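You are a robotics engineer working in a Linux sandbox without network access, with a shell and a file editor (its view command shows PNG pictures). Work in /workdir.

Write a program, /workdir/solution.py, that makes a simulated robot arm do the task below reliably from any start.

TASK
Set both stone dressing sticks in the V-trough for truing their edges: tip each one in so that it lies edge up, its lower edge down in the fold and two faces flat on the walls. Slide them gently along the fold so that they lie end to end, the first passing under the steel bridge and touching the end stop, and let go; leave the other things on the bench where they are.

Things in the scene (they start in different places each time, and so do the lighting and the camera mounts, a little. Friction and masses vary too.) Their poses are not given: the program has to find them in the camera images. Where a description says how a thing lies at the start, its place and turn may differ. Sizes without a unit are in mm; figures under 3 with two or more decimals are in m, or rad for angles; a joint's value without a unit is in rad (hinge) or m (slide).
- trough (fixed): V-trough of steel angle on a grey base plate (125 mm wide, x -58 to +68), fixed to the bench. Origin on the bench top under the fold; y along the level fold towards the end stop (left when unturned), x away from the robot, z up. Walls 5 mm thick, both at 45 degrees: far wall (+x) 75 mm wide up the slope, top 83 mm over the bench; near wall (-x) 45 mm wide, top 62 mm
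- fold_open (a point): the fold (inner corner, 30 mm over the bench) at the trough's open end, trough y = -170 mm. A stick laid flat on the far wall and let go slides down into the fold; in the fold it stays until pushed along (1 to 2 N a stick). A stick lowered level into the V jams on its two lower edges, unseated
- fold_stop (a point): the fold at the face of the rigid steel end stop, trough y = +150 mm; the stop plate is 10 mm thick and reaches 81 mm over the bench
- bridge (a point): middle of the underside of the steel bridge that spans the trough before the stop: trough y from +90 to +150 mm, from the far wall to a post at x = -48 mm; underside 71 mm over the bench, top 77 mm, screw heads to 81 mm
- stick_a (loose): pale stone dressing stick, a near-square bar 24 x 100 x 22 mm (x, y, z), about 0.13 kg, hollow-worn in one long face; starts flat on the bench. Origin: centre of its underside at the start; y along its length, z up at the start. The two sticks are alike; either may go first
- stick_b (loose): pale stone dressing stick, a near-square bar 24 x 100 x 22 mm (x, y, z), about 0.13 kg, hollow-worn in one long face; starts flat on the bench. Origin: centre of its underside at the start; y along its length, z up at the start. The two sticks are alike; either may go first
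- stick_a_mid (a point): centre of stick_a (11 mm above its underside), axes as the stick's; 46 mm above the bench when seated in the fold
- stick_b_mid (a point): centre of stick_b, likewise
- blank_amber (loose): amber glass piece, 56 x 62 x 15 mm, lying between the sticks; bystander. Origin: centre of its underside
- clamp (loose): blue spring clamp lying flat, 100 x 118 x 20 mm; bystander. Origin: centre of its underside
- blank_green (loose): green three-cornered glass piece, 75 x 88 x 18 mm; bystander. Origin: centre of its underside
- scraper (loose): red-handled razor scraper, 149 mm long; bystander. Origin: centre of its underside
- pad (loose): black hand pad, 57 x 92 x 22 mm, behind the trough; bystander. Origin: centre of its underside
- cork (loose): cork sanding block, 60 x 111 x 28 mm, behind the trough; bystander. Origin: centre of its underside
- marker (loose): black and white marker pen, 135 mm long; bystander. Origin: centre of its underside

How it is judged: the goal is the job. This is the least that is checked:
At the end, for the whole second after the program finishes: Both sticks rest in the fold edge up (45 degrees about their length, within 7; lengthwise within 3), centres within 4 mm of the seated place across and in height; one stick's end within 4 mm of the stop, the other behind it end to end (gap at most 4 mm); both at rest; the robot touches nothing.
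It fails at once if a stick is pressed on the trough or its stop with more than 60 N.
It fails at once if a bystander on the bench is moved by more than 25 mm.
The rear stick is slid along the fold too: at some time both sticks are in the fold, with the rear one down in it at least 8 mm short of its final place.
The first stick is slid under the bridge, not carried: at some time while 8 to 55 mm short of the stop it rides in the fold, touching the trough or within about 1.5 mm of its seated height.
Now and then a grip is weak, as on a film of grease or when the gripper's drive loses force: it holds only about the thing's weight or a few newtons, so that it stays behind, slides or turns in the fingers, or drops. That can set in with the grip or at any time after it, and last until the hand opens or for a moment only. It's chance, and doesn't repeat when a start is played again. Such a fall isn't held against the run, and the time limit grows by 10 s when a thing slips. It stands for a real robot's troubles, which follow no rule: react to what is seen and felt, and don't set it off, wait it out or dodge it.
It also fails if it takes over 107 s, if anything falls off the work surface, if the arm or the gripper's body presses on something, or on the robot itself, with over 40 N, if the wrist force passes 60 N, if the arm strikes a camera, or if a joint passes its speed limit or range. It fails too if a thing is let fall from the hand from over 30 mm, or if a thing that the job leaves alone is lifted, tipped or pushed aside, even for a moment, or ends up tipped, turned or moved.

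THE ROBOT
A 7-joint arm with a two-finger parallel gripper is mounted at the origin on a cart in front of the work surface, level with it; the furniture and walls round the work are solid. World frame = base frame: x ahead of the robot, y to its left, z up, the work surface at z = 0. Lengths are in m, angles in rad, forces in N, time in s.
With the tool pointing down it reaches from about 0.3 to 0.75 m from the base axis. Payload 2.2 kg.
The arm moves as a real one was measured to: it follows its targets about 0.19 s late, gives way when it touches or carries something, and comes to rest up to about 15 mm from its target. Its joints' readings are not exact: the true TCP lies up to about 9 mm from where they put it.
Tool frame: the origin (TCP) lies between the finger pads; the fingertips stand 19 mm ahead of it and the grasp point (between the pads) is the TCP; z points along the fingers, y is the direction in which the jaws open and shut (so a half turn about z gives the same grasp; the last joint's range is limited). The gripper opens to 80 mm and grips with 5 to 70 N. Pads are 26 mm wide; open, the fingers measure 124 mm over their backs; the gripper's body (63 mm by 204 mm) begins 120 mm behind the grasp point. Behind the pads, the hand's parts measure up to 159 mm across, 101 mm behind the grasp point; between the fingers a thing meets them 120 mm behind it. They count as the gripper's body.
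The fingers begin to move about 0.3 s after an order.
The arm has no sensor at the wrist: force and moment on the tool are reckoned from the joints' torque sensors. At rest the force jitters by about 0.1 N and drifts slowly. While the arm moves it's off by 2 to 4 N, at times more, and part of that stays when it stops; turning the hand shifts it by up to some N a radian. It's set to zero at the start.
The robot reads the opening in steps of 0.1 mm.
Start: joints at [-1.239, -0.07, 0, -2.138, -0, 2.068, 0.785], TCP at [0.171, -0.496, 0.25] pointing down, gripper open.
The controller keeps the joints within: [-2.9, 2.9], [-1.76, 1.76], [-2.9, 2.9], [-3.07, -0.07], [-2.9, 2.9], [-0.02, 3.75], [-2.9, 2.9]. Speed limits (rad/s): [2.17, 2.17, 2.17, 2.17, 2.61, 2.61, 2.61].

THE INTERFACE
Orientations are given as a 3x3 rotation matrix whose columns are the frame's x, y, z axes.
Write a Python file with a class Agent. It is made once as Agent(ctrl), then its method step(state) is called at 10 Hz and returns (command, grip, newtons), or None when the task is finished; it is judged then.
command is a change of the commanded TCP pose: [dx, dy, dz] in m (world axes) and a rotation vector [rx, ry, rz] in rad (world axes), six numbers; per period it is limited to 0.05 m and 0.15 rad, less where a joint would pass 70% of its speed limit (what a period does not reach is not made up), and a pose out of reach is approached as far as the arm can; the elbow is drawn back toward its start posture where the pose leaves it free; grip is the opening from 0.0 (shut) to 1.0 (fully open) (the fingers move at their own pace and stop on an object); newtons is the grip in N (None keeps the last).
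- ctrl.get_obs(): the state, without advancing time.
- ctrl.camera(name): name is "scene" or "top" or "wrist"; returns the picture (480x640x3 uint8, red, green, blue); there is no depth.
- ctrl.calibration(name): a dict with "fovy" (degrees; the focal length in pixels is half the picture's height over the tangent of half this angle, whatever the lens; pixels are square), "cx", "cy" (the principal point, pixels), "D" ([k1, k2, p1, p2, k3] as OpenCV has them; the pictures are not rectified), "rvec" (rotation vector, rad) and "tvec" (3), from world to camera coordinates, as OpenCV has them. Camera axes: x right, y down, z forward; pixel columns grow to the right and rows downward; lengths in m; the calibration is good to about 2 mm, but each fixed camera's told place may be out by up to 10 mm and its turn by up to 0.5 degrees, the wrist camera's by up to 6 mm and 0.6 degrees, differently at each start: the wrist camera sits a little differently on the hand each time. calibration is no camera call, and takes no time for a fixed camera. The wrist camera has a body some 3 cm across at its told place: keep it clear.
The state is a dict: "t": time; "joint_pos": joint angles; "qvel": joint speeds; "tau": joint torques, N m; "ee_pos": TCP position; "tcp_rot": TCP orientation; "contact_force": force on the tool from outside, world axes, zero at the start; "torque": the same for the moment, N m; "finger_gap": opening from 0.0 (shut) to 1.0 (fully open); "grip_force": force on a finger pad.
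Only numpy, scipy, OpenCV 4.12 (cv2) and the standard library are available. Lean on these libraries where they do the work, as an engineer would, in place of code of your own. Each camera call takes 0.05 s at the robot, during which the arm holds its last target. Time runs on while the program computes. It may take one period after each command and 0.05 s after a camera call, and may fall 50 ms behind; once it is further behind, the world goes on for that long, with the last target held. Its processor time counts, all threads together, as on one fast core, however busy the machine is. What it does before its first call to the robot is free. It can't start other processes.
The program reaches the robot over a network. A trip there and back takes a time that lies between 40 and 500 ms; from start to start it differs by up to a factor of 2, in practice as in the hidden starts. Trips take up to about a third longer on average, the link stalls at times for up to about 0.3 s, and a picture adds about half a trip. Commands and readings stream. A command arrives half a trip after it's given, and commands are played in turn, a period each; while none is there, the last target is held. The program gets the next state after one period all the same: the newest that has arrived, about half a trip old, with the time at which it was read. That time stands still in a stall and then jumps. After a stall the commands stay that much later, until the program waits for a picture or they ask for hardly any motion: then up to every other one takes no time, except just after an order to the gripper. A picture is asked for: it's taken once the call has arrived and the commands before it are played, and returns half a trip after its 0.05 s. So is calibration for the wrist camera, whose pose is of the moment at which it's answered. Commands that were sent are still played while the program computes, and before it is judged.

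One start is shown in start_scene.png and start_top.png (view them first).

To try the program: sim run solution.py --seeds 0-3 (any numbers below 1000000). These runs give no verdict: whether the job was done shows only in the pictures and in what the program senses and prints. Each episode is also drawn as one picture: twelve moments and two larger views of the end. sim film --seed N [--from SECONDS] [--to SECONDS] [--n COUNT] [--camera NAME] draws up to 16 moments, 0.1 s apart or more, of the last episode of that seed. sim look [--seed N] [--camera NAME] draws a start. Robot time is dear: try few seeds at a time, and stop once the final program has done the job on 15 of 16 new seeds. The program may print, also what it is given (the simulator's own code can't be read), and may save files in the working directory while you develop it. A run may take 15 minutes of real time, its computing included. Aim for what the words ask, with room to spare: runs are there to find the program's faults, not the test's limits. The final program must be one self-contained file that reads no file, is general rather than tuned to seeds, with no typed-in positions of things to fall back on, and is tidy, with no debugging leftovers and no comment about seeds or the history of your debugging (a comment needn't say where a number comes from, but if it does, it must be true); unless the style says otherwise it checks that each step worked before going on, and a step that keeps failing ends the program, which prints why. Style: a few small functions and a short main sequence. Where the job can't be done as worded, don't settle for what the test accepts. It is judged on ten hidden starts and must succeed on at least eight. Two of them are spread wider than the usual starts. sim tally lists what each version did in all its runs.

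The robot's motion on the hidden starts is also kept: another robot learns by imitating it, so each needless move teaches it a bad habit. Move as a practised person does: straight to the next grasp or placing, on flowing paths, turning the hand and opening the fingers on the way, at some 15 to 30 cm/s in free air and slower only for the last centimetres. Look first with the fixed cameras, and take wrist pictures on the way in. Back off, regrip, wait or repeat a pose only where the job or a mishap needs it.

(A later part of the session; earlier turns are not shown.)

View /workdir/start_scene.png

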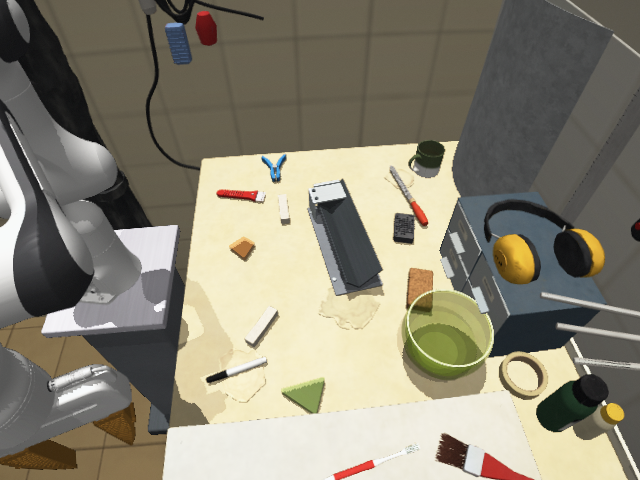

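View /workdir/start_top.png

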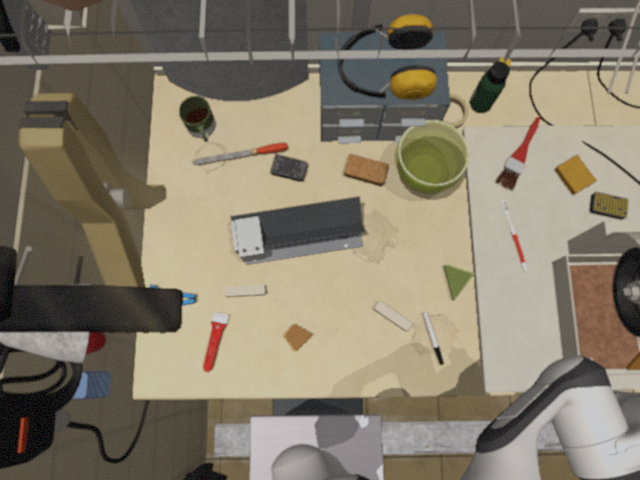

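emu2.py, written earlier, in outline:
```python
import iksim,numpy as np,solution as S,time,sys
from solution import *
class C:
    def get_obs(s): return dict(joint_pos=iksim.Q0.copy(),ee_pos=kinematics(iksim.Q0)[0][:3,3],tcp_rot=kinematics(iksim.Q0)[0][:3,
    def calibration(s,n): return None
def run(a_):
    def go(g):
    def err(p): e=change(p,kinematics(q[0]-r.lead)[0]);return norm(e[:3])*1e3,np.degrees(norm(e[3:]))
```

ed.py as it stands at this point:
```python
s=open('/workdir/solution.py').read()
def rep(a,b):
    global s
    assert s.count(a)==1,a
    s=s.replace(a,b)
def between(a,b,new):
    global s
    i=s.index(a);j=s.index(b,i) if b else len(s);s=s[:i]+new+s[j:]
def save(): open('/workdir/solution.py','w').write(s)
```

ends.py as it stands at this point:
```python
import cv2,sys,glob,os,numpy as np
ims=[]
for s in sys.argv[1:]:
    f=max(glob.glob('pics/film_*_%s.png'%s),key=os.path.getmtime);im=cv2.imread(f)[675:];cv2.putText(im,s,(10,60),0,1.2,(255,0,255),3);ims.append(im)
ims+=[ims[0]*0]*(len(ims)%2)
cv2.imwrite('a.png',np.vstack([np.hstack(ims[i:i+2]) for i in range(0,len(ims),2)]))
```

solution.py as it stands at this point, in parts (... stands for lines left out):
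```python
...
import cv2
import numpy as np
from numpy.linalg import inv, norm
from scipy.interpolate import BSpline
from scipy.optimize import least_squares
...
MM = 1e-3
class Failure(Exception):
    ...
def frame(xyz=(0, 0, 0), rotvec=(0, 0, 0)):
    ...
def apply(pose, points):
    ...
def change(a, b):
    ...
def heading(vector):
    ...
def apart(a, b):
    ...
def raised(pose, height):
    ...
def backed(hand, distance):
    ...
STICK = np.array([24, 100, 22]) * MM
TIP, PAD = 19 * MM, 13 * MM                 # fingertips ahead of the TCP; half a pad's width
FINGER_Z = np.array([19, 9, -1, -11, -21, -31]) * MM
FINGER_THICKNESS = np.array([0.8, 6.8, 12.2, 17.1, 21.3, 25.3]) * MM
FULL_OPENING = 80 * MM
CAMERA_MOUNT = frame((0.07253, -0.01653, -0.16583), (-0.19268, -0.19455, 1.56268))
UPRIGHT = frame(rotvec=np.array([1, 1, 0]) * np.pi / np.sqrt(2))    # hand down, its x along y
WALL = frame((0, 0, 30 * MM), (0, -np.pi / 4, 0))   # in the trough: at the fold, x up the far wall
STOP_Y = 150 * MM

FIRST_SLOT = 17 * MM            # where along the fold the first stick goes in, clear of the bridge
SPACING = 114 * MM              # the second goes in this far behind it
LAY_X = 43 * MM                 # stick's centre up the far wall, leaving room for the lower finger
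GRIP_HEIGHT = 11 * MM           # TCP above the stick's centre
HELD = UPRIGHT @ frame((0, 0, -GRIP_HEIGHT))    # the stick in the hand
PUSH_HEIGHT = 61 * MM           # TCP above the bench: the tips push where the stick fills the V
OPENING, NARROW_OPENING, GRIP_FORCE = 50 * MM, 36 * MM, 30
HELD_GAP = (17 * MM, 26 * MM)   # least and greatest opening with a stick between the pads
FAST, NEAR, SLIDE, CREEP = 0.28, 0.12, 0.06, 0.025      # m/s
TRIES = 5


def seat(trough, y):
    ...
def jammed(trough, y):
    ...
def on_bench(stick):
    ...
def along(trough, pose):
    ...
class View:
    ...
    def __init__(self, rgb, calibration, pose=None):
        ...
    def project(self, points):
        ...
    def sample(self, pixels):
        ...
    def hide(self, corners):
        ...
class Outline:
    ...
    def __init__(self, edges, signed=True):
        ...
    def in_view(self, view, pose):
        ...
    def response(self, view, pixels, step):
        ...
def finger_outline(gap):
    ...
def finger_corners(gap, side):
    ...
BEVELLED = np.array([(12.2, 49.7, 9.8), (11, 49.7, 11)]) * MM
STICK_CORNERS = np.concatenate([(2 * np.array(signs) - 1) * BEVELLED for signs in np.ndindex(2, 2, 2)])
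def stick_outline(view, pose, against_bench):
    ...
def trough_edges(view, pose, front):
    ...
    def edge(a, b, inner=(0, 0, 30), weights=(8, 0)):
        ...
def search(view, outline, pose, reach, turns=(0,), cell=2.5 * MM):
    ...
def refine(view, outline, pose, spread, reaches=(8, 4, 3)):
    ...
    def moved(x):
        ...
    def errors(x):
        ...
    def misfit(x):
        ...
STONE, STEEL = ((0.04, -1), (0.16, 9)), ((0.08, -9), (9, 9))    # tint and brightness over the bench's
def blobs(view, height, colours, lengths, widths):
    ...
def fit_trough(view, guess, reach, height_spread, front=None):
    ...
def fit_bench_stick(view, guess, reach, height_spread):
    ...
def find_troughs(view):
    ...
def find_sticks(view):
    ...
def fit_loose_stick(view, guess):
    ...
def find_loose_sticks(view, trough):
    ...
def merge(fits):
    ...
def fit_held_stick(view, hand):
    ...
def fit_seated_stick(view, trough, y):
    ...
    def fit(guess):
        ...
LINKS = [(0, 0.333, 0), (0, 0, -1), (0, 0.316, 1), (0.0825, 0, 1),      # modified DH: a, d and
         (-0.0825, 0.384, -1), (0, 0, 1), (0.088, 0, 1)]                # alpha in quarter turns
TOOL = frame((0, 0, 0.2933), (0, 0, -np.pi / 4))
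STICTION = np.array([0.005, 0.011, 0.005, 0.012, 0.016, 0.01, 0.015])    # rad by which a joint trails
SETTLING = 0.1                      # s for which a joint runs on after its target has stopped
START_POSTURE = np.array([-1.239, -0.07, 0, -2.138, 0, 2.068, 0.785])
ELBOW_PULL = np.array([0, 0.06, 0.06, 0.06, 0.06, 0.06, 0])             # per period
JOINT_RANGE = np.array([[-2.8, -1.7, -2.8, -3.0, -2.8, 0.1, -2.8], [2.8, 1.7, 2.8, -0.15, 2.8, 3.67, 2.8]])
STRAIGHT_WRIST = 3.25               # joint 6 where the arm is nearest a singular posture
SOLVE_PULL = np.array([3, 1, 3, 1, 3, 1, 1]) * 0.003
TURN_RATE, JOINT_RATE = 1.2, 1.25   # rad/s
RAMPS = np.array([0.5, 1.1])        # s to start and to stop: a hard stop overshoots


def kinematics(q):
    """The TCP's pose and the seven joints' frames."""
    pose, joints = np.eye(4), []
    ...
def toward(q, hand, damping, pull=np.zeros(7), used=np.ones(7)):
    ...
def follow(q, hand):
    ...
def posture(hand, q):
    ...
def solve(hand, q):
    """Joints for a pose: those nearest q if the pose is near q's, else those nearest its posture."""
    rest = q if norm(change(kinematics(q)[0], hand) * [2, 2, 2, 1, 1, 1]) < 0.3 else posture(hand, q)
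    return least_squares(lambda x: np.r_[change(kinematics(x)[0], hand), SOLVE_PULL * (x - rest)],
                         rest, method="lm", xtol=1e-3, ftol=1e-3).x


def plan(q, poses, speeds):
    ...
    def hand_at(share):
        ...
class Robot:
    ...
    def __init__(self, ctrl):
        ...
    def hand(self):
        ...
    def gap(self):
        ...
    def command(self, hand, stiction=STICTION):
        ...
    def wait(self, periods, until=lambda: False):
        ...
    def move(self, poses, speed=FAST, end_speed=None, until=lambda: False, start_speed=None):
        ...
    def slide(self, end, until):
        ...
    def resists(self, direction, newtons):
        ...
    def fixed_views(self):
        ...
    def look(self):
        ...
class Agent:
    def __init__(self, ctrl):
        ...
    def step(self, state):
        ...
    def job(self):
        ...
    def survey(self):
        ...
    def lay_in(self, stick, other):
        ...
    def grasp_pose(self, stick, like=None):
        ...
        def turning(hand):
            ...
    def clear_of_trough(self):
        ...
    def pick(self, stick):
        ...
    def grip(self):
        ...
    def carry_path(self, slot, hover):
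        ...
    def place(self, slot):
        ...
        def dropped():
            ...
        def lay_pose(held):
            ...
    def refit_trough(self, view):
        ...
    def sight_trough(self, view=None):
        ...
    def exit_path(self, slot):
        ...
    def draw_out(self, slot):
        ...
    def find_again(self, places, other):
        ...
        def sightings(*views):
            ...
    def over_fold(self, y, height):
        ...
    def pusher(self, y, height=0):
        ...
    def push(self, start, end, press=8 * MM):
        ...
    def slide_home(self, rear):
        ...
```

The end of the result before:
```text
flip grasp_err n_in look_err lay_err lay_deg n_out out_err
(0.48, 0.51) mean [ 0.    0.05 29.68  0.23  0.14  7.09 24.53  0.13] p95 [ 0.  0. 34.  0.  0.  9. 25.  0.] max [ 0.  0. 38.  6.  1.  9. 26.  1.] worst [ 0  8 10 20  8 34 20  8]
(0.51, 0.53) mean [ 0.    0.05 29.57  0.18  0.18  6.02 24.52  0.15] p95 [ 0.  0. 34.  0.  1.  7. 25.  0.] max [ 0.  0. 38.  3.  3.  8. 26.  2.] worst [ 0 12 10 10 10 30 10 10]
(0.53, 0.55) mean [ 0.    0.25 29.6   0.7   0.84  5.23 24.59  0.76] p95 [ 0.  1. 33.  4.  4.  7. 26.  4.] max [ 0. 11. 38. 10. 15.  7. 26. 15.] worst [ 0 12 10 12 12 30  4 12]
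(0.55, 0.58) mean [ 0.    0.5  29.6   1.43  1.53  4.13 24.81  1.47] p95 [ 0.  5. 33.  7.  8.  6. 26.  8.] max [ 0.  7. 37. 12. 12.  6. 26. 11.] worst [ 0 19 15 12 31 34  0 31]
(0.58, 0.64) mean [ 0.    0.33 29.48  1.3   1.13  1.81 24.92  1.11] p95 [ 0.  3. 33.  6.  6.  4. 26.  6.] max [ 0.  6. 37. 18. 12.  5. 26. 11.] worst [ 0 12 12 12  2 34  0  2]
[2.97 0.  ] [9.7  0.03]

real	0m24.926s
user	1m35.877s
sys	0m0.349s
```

```bash
cd /workdir && export OMP_NUM_THREADS=1; cat > t19.py <<'EOF'
import emu2,solution as S,numpy as np
from multiprocessing import Pool
def f(a):
    S.SOLVE_PULL=np.array(a[0])*.003;return emu2.run(a[1])
for w in ([1]*7,[3,1,3,1,1,1,1],[1,1,1,1,3,1,1],[3,.3,3,.3,1,.3,.3],[3,.3,3,.3,2,.3,.3],[1,0,1,0,3,0,0],[10]*7):
    o=np.array(Pool(4).map(f,[(w,(i,(.48+.04*(i%4),.52+.04*(i%4)),0)) for i in range(144)]),float).reshape(-1,8)
    print(w,'mean',o.mean(0),'p95',np.percentile(o,95,axis=0).round(),'max',o.max(0).round())
EOF
python3 t19.py
```

```text
[1, 1, 1, 1, 1, 1, 1] mean [ 0.01  0.18 29.45  0.52  0.51  4.14 24.72  0.48] p95 [ 0.  0. 34.  4.  3.  8. 26.  3.] max [ 1.  8. 38. 11. 12.  9. 27. 11.]
[3, 1, 3, 1, 1, 1, 1] mean [ 0.    0.24 29.58  0.59  0.56  4.1  24.72  0.54] p95 [ 0.  1. 35.  4.  4.  8. 26.  4.] max [ 0.  8. 39.  9. 12.  9. 26. 11.]
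[1, 1, 1, 1, 3, 1, 1] mean [ 0.11  0.12 30.13  1.08  0.44  4.14 24.88  0.42] p95 [ 1.  0. 37.  3.  2.  8. 27.  2.] max [ 1.  7. 46. 40. 15. 11. 30. 16.]
[3, 0.3, 3, 0.3, 1, 0.3, 0.3] mean [ 0.    0.25 29.6   0.62  0.58  4.1  24.73  0.57] p95 [ 0.  1. 35.  4.  4.  8. 26.  4.] max [ 0.  8. 39. 10. 11.  9. 26. 11.]
[3, 0.3, 3, 0.3, 2, 0.3, 0.3] mean [ 0.    0.29 29.59  0.81  0.75  4.14 24.73  0.73] p95 [ 0.  2. 35.  5.  5.  8. 26.  5.] max [ 0.  6. 39. 14. 10.  9. 26. 10.]
[1, 0, 1, 0, 3, 0, 0] mean [ 0.09  0.14 30.12  1.01  0.76  4.25 24.9   0.59] p95 [ 1.  0. 37.  5.  4.  8. 27.  4.] max [ 1.  7. 53. 29. 68. 43. 41. 18.]
[10, 10, 10, 10, 10, 10, 10] mean [ 0.    0.15 29.4   0.42  0.4   4.08 24.67  0.37] p95 [ 0.  0. 34.  2.  2.  8. 26.  2.] max [ 0.  8. 38. 12. 12.  9. 26. 11.]
```

```bash
cd /workdir && export OMP_NUM_THREADS=1; python3 - <<'EOF'
from ed import *
rep("SOLVE_PULL = np.array([3, 1, 3, 1, 3, 1, 1]) * 0.003\n","")
rep("SOLVE_PULL * (x - rest)","0.03 * (x - rest)")
save()
EOF
sed -i 's/(.58,.64)):/(.58,.64),(.64,.73)):/' emu2.py; python3 emu2.py; sim run dev.py --seeds 106,108,14 | cut -c1-150
```

```text
flip grasp_err n_in look_err lay_err lay_deg n_out out_err
(0.48, 0.51) mean [ 0.    0.05 29.59  0.22  0.14  7.06 24.5   0.13] p95 [ 0.  0. 34.  0.  0.  9. 25.  0.] max [ 0.  0. 38.  6.  1.  9. 25.  1.] worst [ 0  8 10 20 41 34  0  8]
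(0.51, 0.53) mean [ 0.    0.05 29.5   0.15  0.15  6.01 24.51  0.13] p95 [ 0.  0. 33.  0.  1.  7. 25.  0.] max [ 0.  0. 38.  1.  1.  8. 26.  1.] worst [ 0 19 10 31 31 30 10 31]
(0.53, 0.55) mean [ 0.    0.41 29.53  0.89  1.05  5.21 24.53  0.96] p95 [ 0.  2. 34.  5.  6.  7. 25.  6.] max [ 0.  9. 38.  9. 14.  7. 26. 13.] worst [ 0 12 10 12 19 34 10 12]
(0.55, 0.58) mean [ 0.    0.34 29.39  0.8   0.81  4.01 24.72  0.74] p95 [ 0.  2. 33.  5.  5.  5. 26.  5.] max [ 0.  7. 36. 11. 10.  6. 26. 10.] worst [ 0 19 15 12 19 30  2 19]
(0.58, 0.64) mean [ 0.    0.08 29.2   0.26  0.2   1.57 24.83  0.18] p95 [ 0.  0. 33.  0.  0.  4. 26.  0.] max [ 0.  4. 36.  7.  6.  4. 26.  6.] worst [ 0 12 12 12 12 34  0 12]
(0.64, 0.73) mean [ 0.    0.02 28.95  0.11  0.04  0.04 24.72  0.04] p95 [ 0.  0. 33.  0.  0.  0. 26.  0.] max [ 0.  0. 35.  1.  0.  1. 26.  0.] worst [ 0 47 12  1 34 34  0 35]
seed 106: ran (40.93 s, 0.46 s of it while the program computed)
  peaks (forces smoothed over 0.04 s; joint_speed as a share of its limit): {'wrist_N': 11.23, 'joint_speed': 0.52}
  printed:
    5.8 look err [-7.2  5.8 -7.6] [0.8 1.1 0.3] v0.006
    5.8 stick [ 399.5 -247.4   14.3    0.     0.1  -46.9] d [ 4.4 -6.   3.3] q0.95
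    8.1 grip err [ 0.8 -1.9  2.3] [ 0.  -0.4  0.1] 22.706086956521737
    11.9 look err [-2.2 -7.8 -6.9] [ 0.6  4.8 -0.9] v0.001
    11.9 held [  0.2   1.6 -12.7   0.2   0.    0. ] q0.79
    11.9 trough [515.7   2.3   3.8  -0.2  -0.1   0.4] d [8.2 9.  3.8] q1.00
    14.3 release [41.8 10.6 27.5] [ 7.5 -0.6  0.4] F [-2.4 -0.2  2.4]
    17.2 look err [-0.2 -2.  -0.7] [ 0.3 -0.3 -0.1] v0.004
    17.2 trough [515.7  -7.2   4.9  -0.7  -0.2   0.3] d [ 0.  -9.5  1.1] q1.00
    17.2 seated 16.7 [-1.1 -0.3  0.6 -0.1 -0.  -0.6] q0.96 rival 0.52
    20.3 look err [-7.2 -5.7 -5.3] [-0.6  1.4 -0.1] v0.014
    20.3 stick [422.4 216.9  14.6  -0.1   0.1  78.4] d [8.4 1.  3.6] q1.00
    22.7 grip err [-6.5 -6.4 -2.6] [-0.3  1.  -0.1] 22.817391304347826
    26.7 look err [-2.7  9.2 -5.7] [-1.   5.1  0.4] v0.027
    26.7 held [ 0.1 -3.6 -8.4 -0.2  0.   0.1] q1.00
    26.7 trough [512.1   1.2   3.   -0.4  -0.8   0.4] d [-3.7  8.3 -1.9] q1.00
    29.2 release [ 53.6 -92.5  22.9] [7.1 0.1 0.2] F [0.9 0.9 0.7]
    32.2 look err [ 5.5 -0.3  9.2] [-0.6 -1.3 -0.2] v0.006
    32.2 trough [510.9  -6.7   3.2  -1.3  -0.7   0.4] d [-1.2 -7.9  0.2] q1.00
    32.2 seated -100.5 [-1.9 -3.2 -0.7 -0.  -0.  -0.1] q0.95 rival 0.35
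    36.7 slide [   1. -173.   65.] [   9. -145.   67.] [   9. -108.   67.] [  5. -74.  64.] [  3. -62.  63.]
    39.3 look err [12.7  1.8 14.8] [-0.3 -2.1  0.1] v0.001
    39.3 trough [515.1 -12.5   5.5  -1.4  -0.7  -0.3] d [ 4.1 -5.7  2.3] q1.00
    39.3 seated 1.0 [-0.7  1.   0.7 -0.  -0.  -0. ] q0.78 rival 0.55
    Both sticks are seated end to end at the stop.
    /workdir/d/r_515_-12.pkl
seed 108: ran (38.0 s, 0.42 s of it while the program computed)
  peaks (forces smoothed over 0.04 s; joint_speed as a share of its limit): {'wrist_N': 10.06, 'joint_speed': 0.59}
  printed:
    4.8 look err [-7.3  5.3 -7. ] [0.8 1.2 0.1] v0.020
    4.8 stick [ 371.4 -226.1   12.9   -0.    -0.   -10.6] d [ 6.8 -2.1  1.9] q1.00
    7.0 grip err [ 1.2 -1.7  2.5] [ 0.  -0.4  0.1] 22.706086956521737
    10.4 look err [-2.7 -2.  -6.5] [ 0.7  2.9 -0.4] v0.001
    10.4 held [ -0.3   3.9 -12.4   0.1   0.    0.1] q0.86
    10.4 trough [554.1 -45.6   4.3  -0.5  -0.1   1.8] d [ 9.6 10.5  4.3] q1.00
    12.7 release [42.6 10.7 26.3] [5.  0.3 0.8] F [-1.2  0.5  0.3]
    15.3 look err [-0.1 -1.5 -1.2] [ 0.1 -0.6  0.1] v0.043
    15.3 trough [554.5 -55.6   4.9  -0.9  -0.2   1.7] d [  0.4 -10.    0.6] q1.00
    15.3 seated 21.1 [-1.3  4.1  1.7 -0.2 -0.  -0.7] q0.96 rival 0.55
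    18.5 look err [-6.7 -5.8 -5.3] [-0.4  1.3  0.2] v0.053
    18.5 stick [380.6 262.9  13.9  -0.1  -0.1 -74.4] d [9.  4.3 2.9] q1.00
    20.7 grip err [-5.4 -6.8 -2.4] [-0.2  0.8  0.2] 22.817391304347826
    24.6 look err [-1.8  3.3 -7.1] [-0.2  3.5 -0.8] v0.081
    24.6 held [  0.4  -6.4 -13.6   0.4   0.    0.1] q0.87
    24.6 trough [549.2 -44.7   2.6  -0.2  -0.5   1.6] d [-5.3 10.9 -2.3] q0.75
    26.9 release [ 38.  -83.   24.4] [ 5.8 -0.   1. ] F [-1.9  0.1  1. ]
    29.9 look err [ 0.8 -0.5  1.6] [-0.5 -0.3 -0.5] v0.020
    29.9 trough [549.6 -53.9   3.   -1.2  -0.4   1.7] d [ 0.4 -9.1  0.4] q1.00
    29.9 seated -96.1 [-1.7 -3.2 -0.5 -0.  -0.1 -0.1] q0.94 rival 0.39
    34.2 slide [   2. -160.   63.] [   5. -132.   62.] [  6. -95.  63.] [  4. -64.  62.]
    36.5 look err [8.6 0.1 9.4] [-0.2 -1.4 -0.4] v0.002
    36.5 trough [553.  -60.7   4.9  -1.4  -0.5   1. ] d [ 3.4 -6.9  1.9] q1.00
    36.5 seated 0.3 [-0.7  0.3  0.7 -0.   0.  -0.2] q0.76 rival 0.49
    Both sticks are seated end to end at the stop.
    /workdir/d/r_552_-60.pkl
seed 14: ran (37.83 s, 0.47 s of it while the program computed)
  peaks (forces smoothed over 0.04 s; joint_speed as a share of its limit): {'wrist_N': 9.0, 'joint_speed': 0.57}
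  printed:
    4.0 look err [-7.8  5.3 -7.2] [ 0.8  1.1 -0.2] v0.062
    4.0 stick [ 393.4 -251.7   13.2   -0.1    0.    82.8] d [  5.2 -14.1   2.2] q1.00
    6.5 grip err [ 0.8 -1.7  2.3] [-0.1 -0.3 -0.1] 22.706086956521737
    10.2 look err [ -5.9  -1.1 -10.8] [ 0.6  3.1 -0.2] v0.002
    10.2 held [ -0.2  -1.6 -13.4   0.4   0.    0.1] q1.00
    10.2 trough [571.7 -44.8   3.8  -0.7  -0.1   9.4] d [ 8.  -4.8  3.8] q1.00
    12.4 release [43.  23.6 26.6] [4.  1.  0.1] F [-0.8  0.1  1.2]
    15.2 look err [ 3.7  7.6 -1.2] [ 0.9 -0.9  0.3] v0.104
    15.2 trough [574.5 -54.    4.   -0.9  -0.3   9.3] d [ 2.8 -9.2  0.2] q1.00
    15.2 seated 29.6 [-1.5 12.6  1.1 -0.1 -0.1 -0.5] q0.88 rival 0.69
    18.1 look err [-5.5  0.9 -4.9] [0.1 0.7 0.9] v0.092
    18.1 stick [433.4 245.6  12.9  -0.    0.  -17.3] d [ 11.8 -11.4   1.9] q1.00
    20.5 grip err [4.8 5.2 4.4] [ 0.6 -0.8  0.3] 22.706086956521737
    24.5 look err [-4.   6.9 -6.4] [-1.1  3.4 -0.4] v0.126
    24.5 held [  0.1  -5.5 -14.1   0.1   0.    0. ] q1.00
    24.5 trough [565.8 -44.7  -0.1  -0.5  -0.7   9.3] d [-8.7  9.2 -4.2] q0.76
    26.7 release [ 36.6 -72.8  27.1] [3.5 0.9 0.5] F [-0.2 -0.6 -0.9]
    29.8 look err [ 2.3  4.6 -0.2] [ 0.5 -0.8  0. ] v0.057
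    29.8 trough [568.7 -56.1   2.2  -1.4  -0.6   9.1] d [  2.9 -11.4   2.4] q1.00
    29.8 seated -87.6 [-1.7 -3.1 -0.5  0.  -0.1 -0.1] q0.90 rival 0.37
    34.0 slide [   3. -153.   62.] [   6. -121.   60.] [  5. -86.  60.] [  1. -61.  61.]
    36.3 look err [8.2 2.3 8.4] [ 0.3 -1.6  0.1] v0.002
    36.3 trough [571.3 -59.9   4.8  -1.6  -0.6   8.8] d [ 2.6 -3.8  2.5] q1.00
    36.3 seated 0.8 [-0.6  0.8  0.8 -0.   0.  -0. ] q0.77 rival 0.55
    Both sticks are seated end to end at the stop.
    /workdir/d/r_571_-59.pkl
seed 14 drawn, picture: /workdir/pics/film_50_14.png
seed 106 drawn, picture: /workdir/pics/film_50_106.png
seed 108 drawn, picture: /workdir/pics/film_50_108.png
3 run
```

```bash
cd /workdir && sed -i 's/^PUSH_HEIGHT = 61/PUSH_HEIGHT = 59/' solution.py && awk 'length>110{print FNR": "length}' solution.py; sim run solution.py --seeds 200-205 | grep -v drawn; python3 ends.py 200 201 202 203 204 205
```

View /workdir/a.png

```text
seed 200: ran (37.61 s, 0.37 s of it while the program computed)
  peaks (forces smoothed over 0.04 s; joint_speed as a share of its limit): {'wrist_N': 11.81, 'joint_speed': 0.59}
  printed:
    Both sticks are seated end to end at the stop.
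seed 201: ran (37.8 s, 0.46 s of it while the program computed)
  peaks (forces smoothed over 0.04 s; joint_speed as a share of its limit): {'wrist_N': 8.95, 'joint_speed': 0.45}
  printed:
    Both sticks are seated end to end at the stop.
seed 202: ran (39.64 s, 0.47 s of it while the program computed)
  peaks (forces smoothed over 0.04 s; joint_speed as a share of its limit): {'wrist_N': 9.52, 'joint_speed': 0.46}
  printed:
    Both sticks are seated end to end at the stop.
seed 203: ran (36.93 s, 0.27 s of it while the program computed)
  peaks (forces smoothed over 0.04 s; joint_speed as a share of its limit): {'wrist_N': 10.05, 'joint_speed': 0.46}
  printed:
    Both sticks are seated end to end at the stop.
seed 204: ran (40.2 s, 0.19 s of it while the program computed)
  peaks (forces smoothed over 0.04 s; joint_speed as a share of its limit): {'wrist_N': 10.19, 'joint_speed': 0.46}
  printed:
    Both sticks are seated end to end at the stop.
seed 205: ran (41.13 s, 0.32 s of it while the program computed)
  peaks (forces smoothed over 0.04 s; joint_speed as a share of its limit): {'wrist_N': 9.51, 'joint_speed': 0.49}
  printed:
    Both sticks are seated end to end at the stop.
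6 run
```

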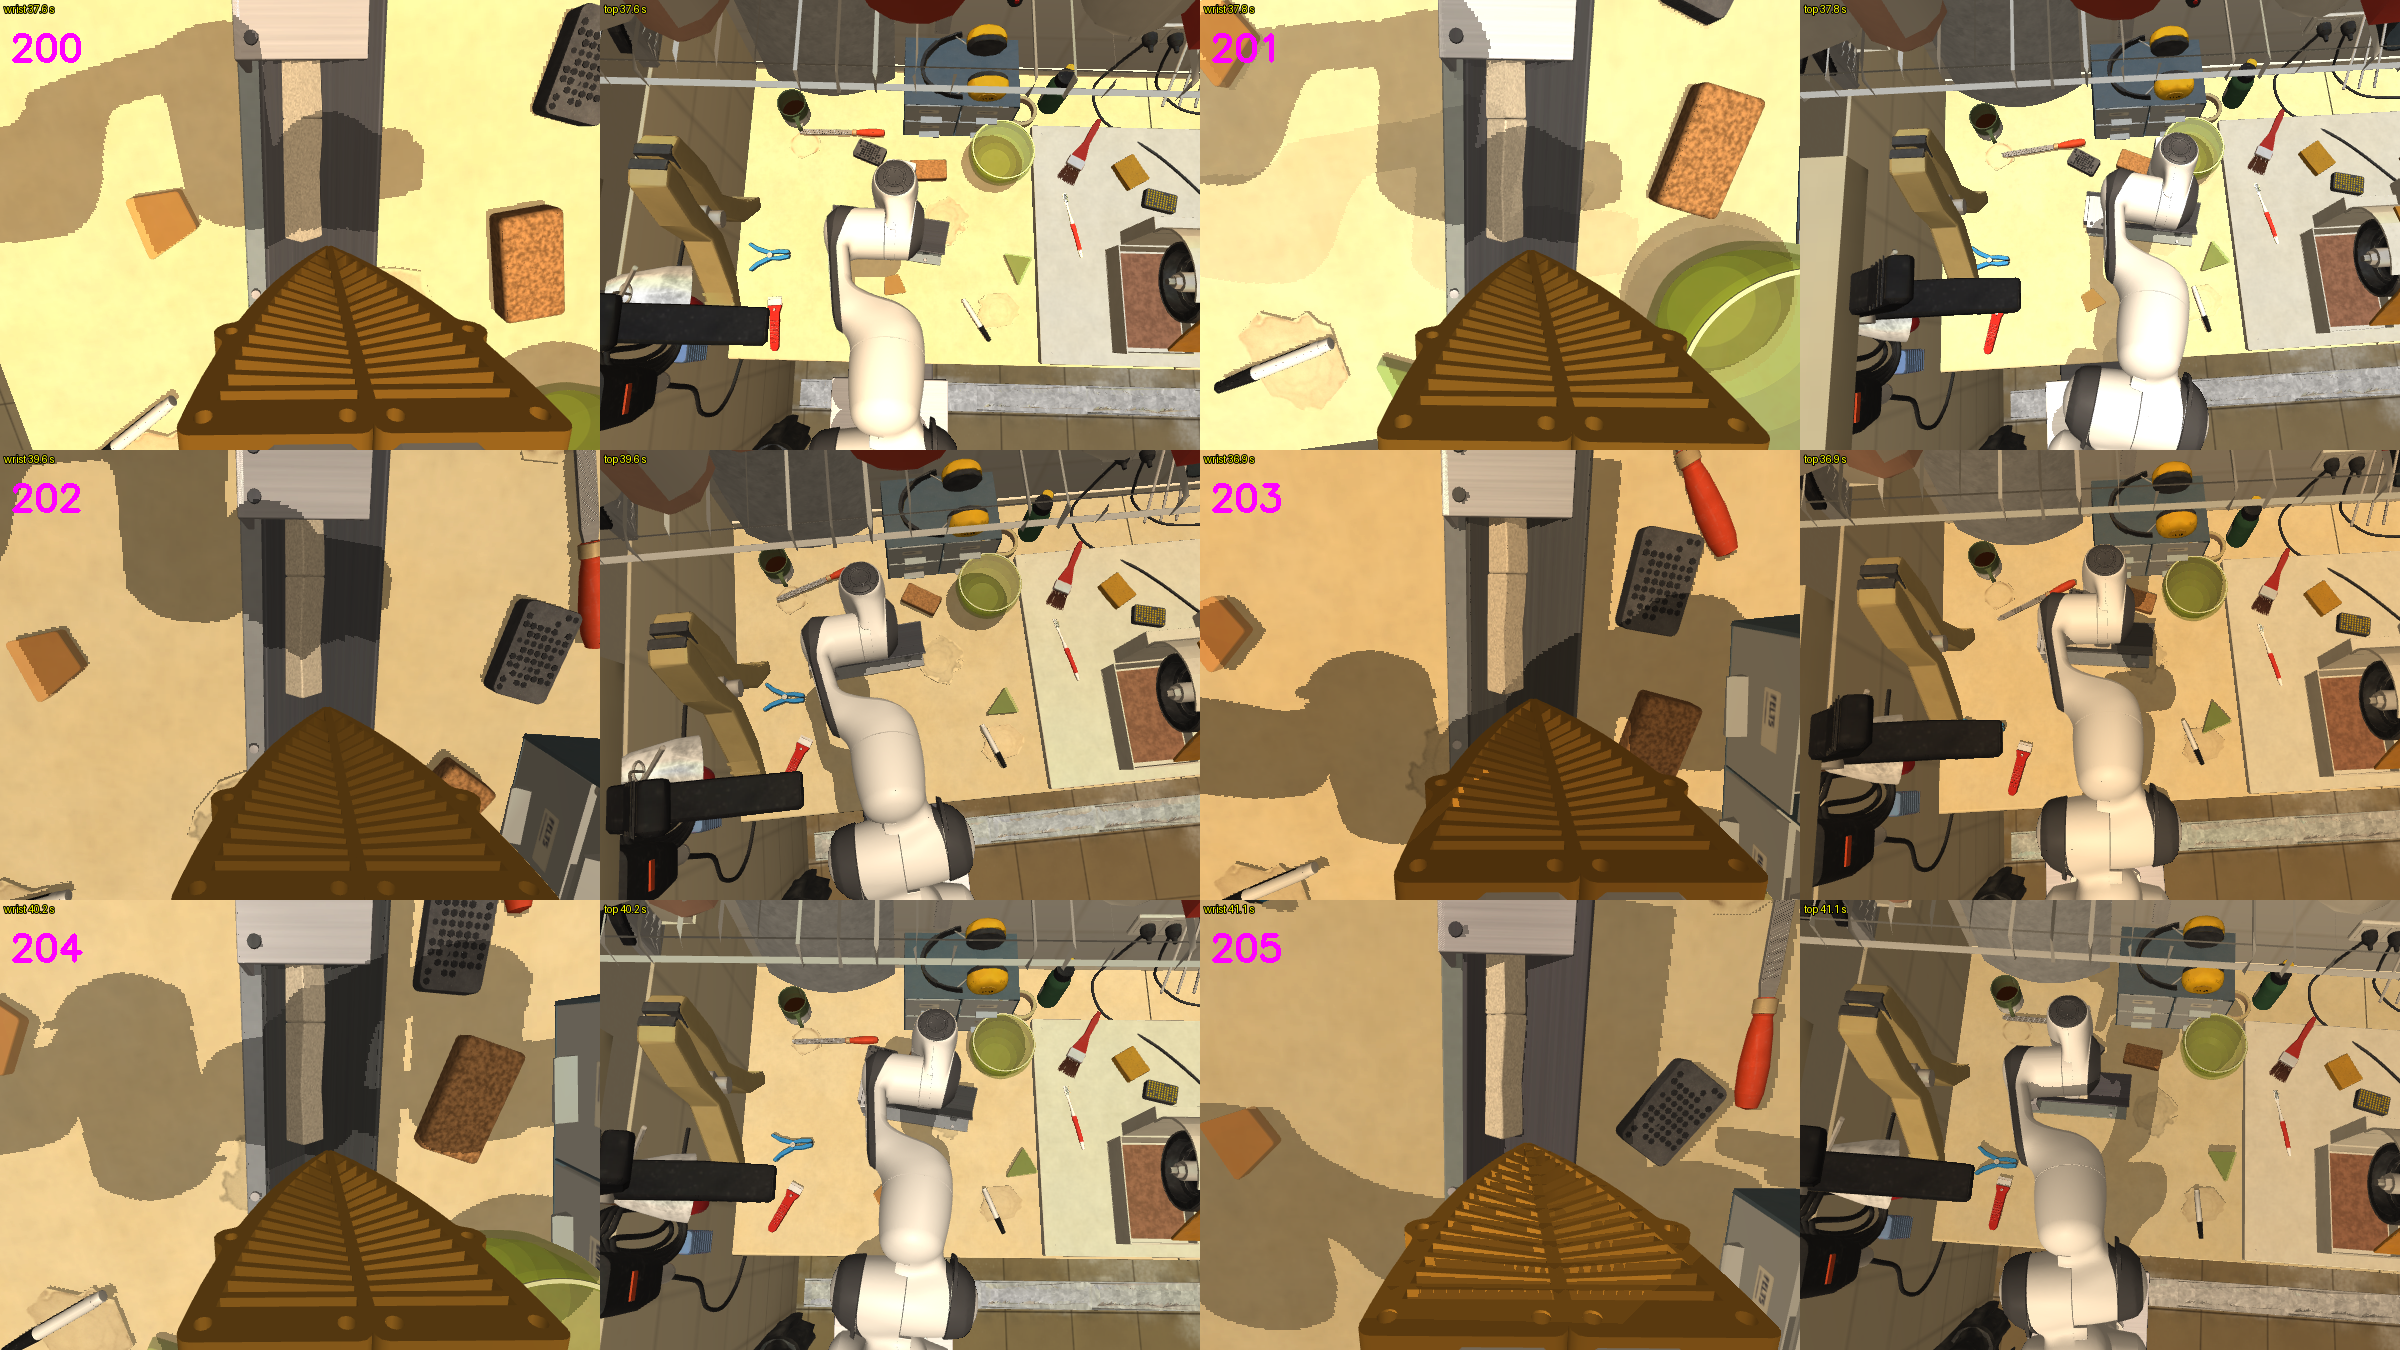

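```bash
cd /workdir && sim run solution.py --seeds 206-211 | grep -v drawn; python3 ends.py 206 207 208 209 210 211
```

View /workdir/a.png

```text
seed 206: ran (40.29 s, 0.38 s of it while the program computed)
  peaks (forces smoothed over 0.04 s; joint_speed as a share of its limit): {'wrist_N': 12.66, 'joint_speed': 0.43}
  printed:
    Both sticks are seated end to end at the stop.
seed 207: ran (49.17 s, 0.35 s of it while the program computed)
  peaks (forces smoothed over 0.04 s; joint_speed as a share of its limit): {'wrist_N': 9.14, 'joint_speed': 0.46}
  printed:
    The stick has slipped out of the fingers.
    Both sticks are seated end to end at the stop.
seed 208: ran (37.42 s, 0.3 s of it while the program computed)
  peaks (forces smoothed over 0.04 s; joint_speed as a share of its limit): {'wrist_N': 9.42, 'joint_speed': 0.56}
  printed:
    Both sticks are seated end to end at the stop.
seed 209: ran (38.59 s, 0.2 s of it while the program computed)
  peaks (forces smoothed over 0.04 s; joint_speed as a share of its limit): {'wrist_N': 9.39, 'joint_speed': 0.46}
  printed:
    Both sticks are seated end to end at the stop.
seed 210: ran (37.11 s, 0.25 s of it while the program computed)
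  peaks (forces smoothed over 0.04 s; joint_speed as a share of its limit): {'wrist_N': 8.71, 'joint_speed': 0.46}
  printed:
    Both sticks are seated end to end at the stop.
seed 211: ran (48.33 s, 0.14 s of it while the program computed)
  peaks (forces smoothed over 0.04 s; joint_speed as a share of its limit): {'wrist_N': 6.6, 'joint_speed': 0.5}
  printed:
    The stick has slipped out of the fingers.
    Both sticks are seated end to end at the stop.
6 run
```

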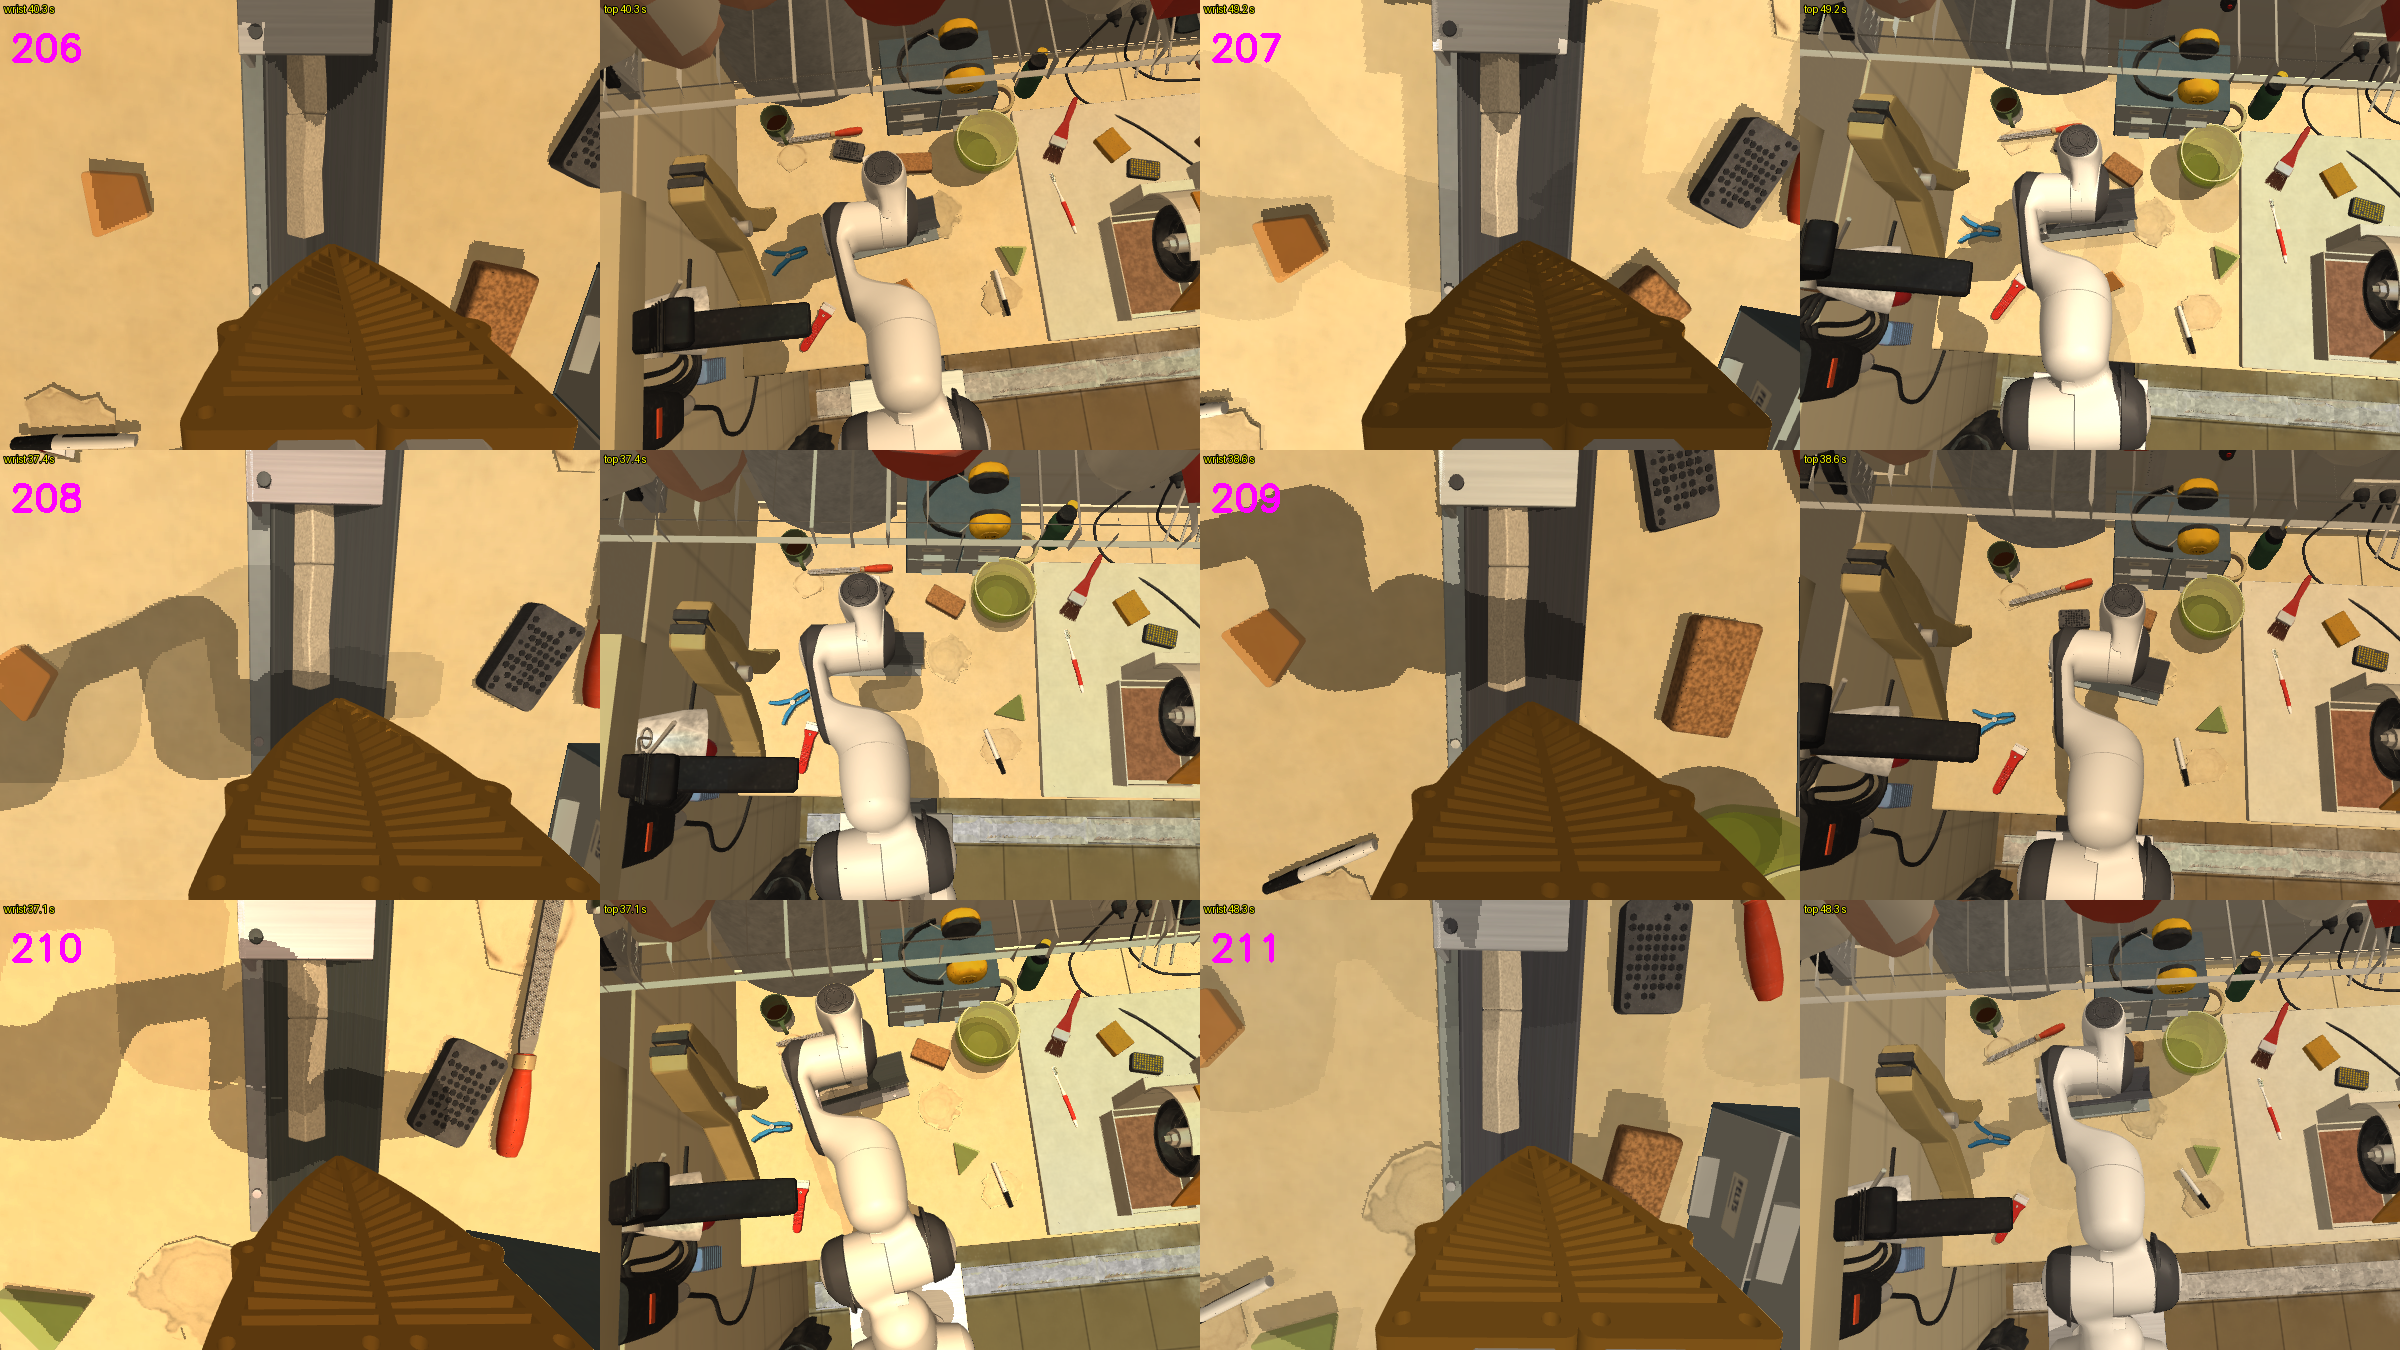

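```bash
cd /workdir && sim run solution.py --seeds 212-215 | grep -v drawn; python3 ends.py 212 213 214 215; sim tally
```

View /workdir/a.png

```text
seed 212: ran (39.28 s, 0.35 s of it while the program computed)
  peaks (forces smoothed over 0.04 s; joint_speed as a share of its limit): {'wrist_N': 14.19, 'joint_speed': 0.45}
  printed:
    Both sticks are seated end to end at the stop.
seed 213: ran (37.94 s, 0.23 s of it while the program computed)
  peaks (forces smoothed over 0.04 s; joint_speed as a share of its limit): {'wrist_N': 10.39, 'joint_speed': 0.46}
  printed:
    Both sticks are seated end to end at the stop.
seed 214: ran (38.62 s, 0.33 s of it while the program computed)
  peaks (forces smoothed over 0.04 s; joint_speed as a share of its limit): {'wrist_N': 8.4, 'joint_speed': 0.57}
  printed:
    Both sticks are seated end to end at the stop.
seed 215: ran (39.95 s, 0.4 s of it while the program computed)
  peaks (forces smoothed over 0.04 s; joint_speed as a share of its limit): {'wrist_N': 8.24, 'joint_speed': 0.58}
  printed:
    Both sticks are seated end to end at the stop.
4 run
version 1, grab.py: 12 runs, on seeds 0-11; peak wrist force 0 N, highest fall 0 mm, largest shift of a thing to be left alone 0 mm
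version 2, ex1.py: 2 runs, on seeds 3-4; peak wrist force 17 N, highest fall 0 mm, largest shift of a thing to be left alone 0 mm
version 3, dev.py: 2 runs, on seeds 3-4; peak wrist force 22 N, highest fall 14 mm, largest shift of a thing to be left alone 0 mm
version 4, dev.py: 2 runs, on seeds 3-4; peak wrist force 15 N, highest fall 3 mm, largest shift of a thing to be left alone 0 mm
version 5, dev.py: 4 runs, on seeds 3-6; peak wrist force 36 N, highest fall 4 mm, largest shift of a thing to be left alone 0 mm
version 6, dev.py: 5 runs, on seeds 6-9; peak wrist force 7 N, highest fall 10 mm, largest shift of a thing to be left alone 0 mm
version 7, dev.py: 3 runs, on seeds 8,10-11; peak wrist force 26 N, highest fall 5 mm, largest shift of a thing to be left alone 0 mm
version 8, inj.py: 4 runs, on seeds 8,12-14; peak wrist force 11 N, highest fall 52 mm, largest shift of a thing to be left alone 0 mm
version 9, dev.py: 6 runs, on seeds 14-16,106,108; peak wrist force 11 N, highest fall 4 mm, largest shift of a thing to be left alone 0 mm
version 10, solution.py: 10 runs, on seeds 100-109; peak wrist force 10 N, highest fall 5 mm, largest shift of a thing to be left alone 0 mm
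version 11, solution.py as it stands: 16 runs, on seeds 200-215; peak wrist force 14 N, highest fall 5 mm, largest shift of a thing to be left alone 0 mm
```

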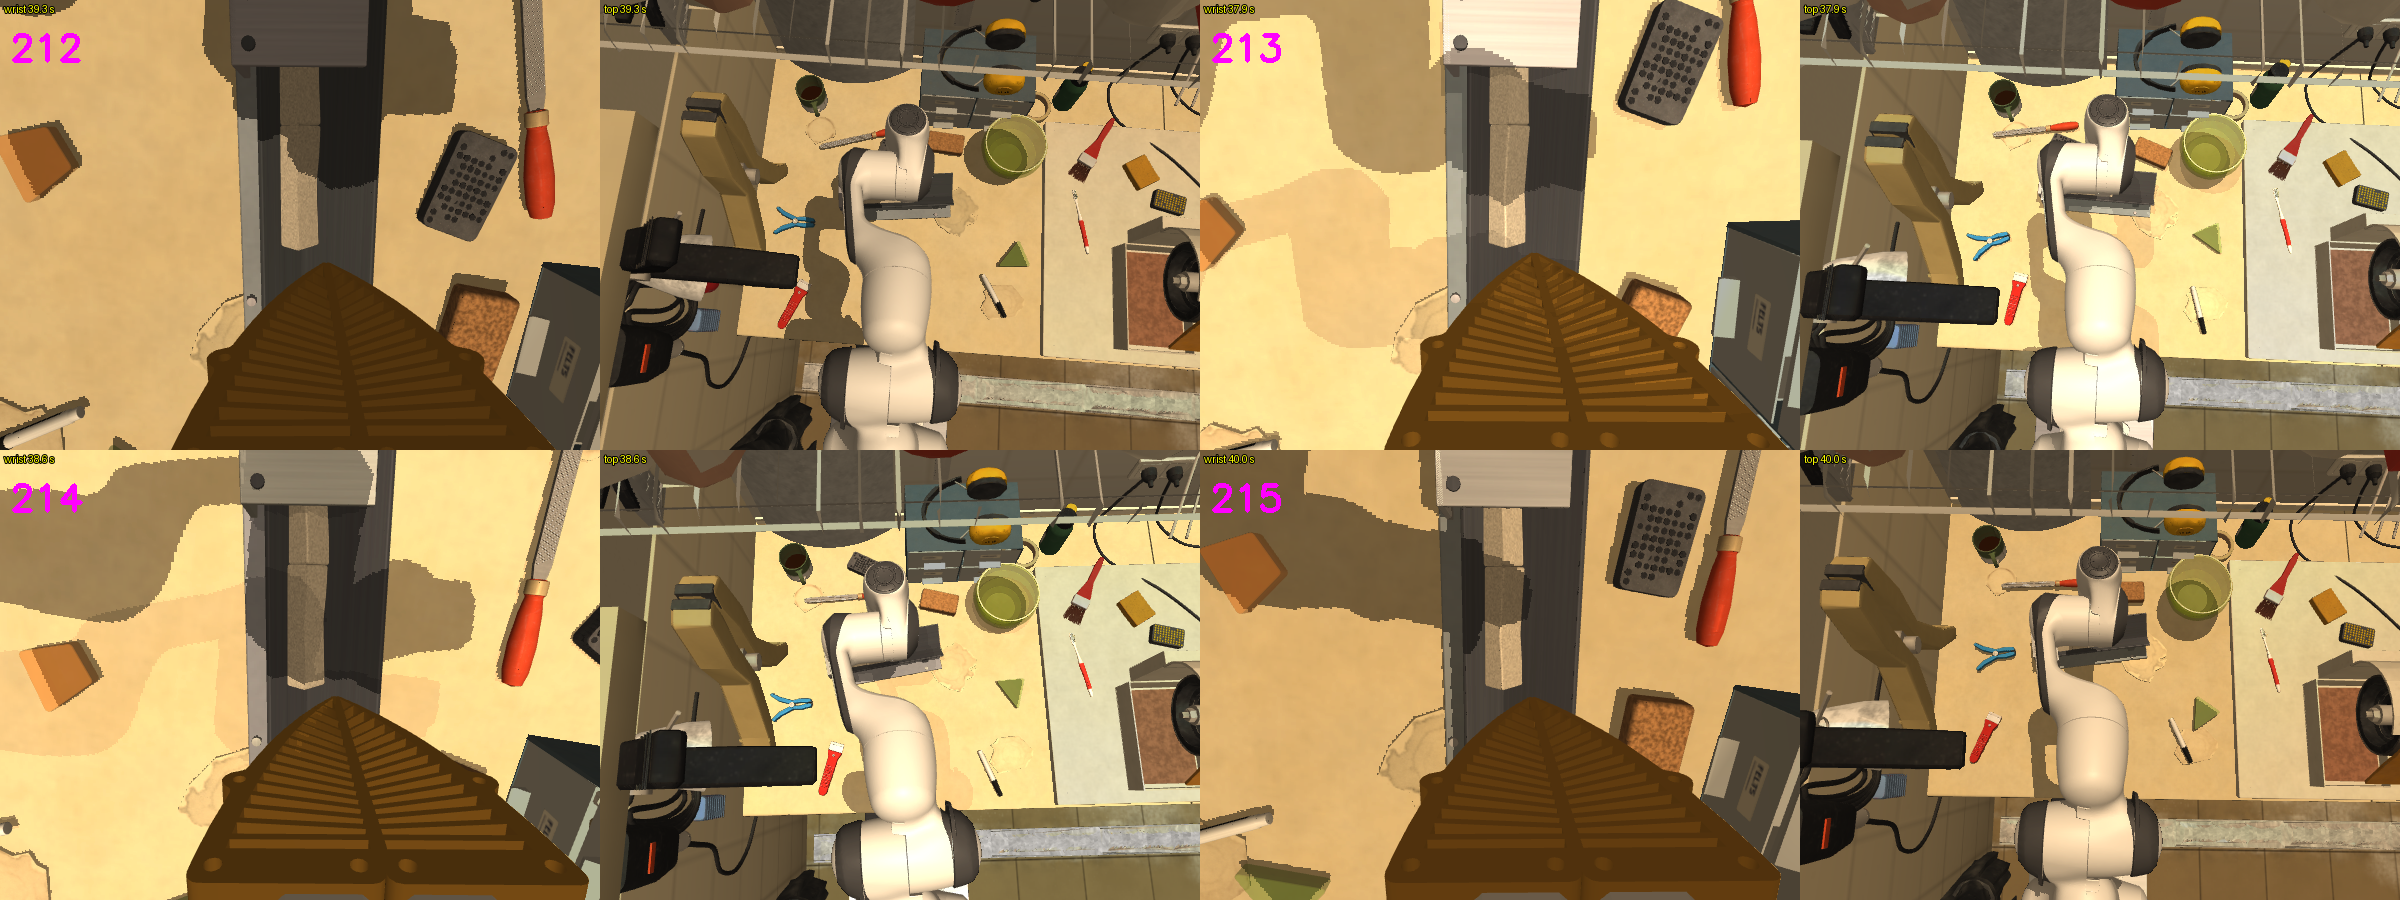

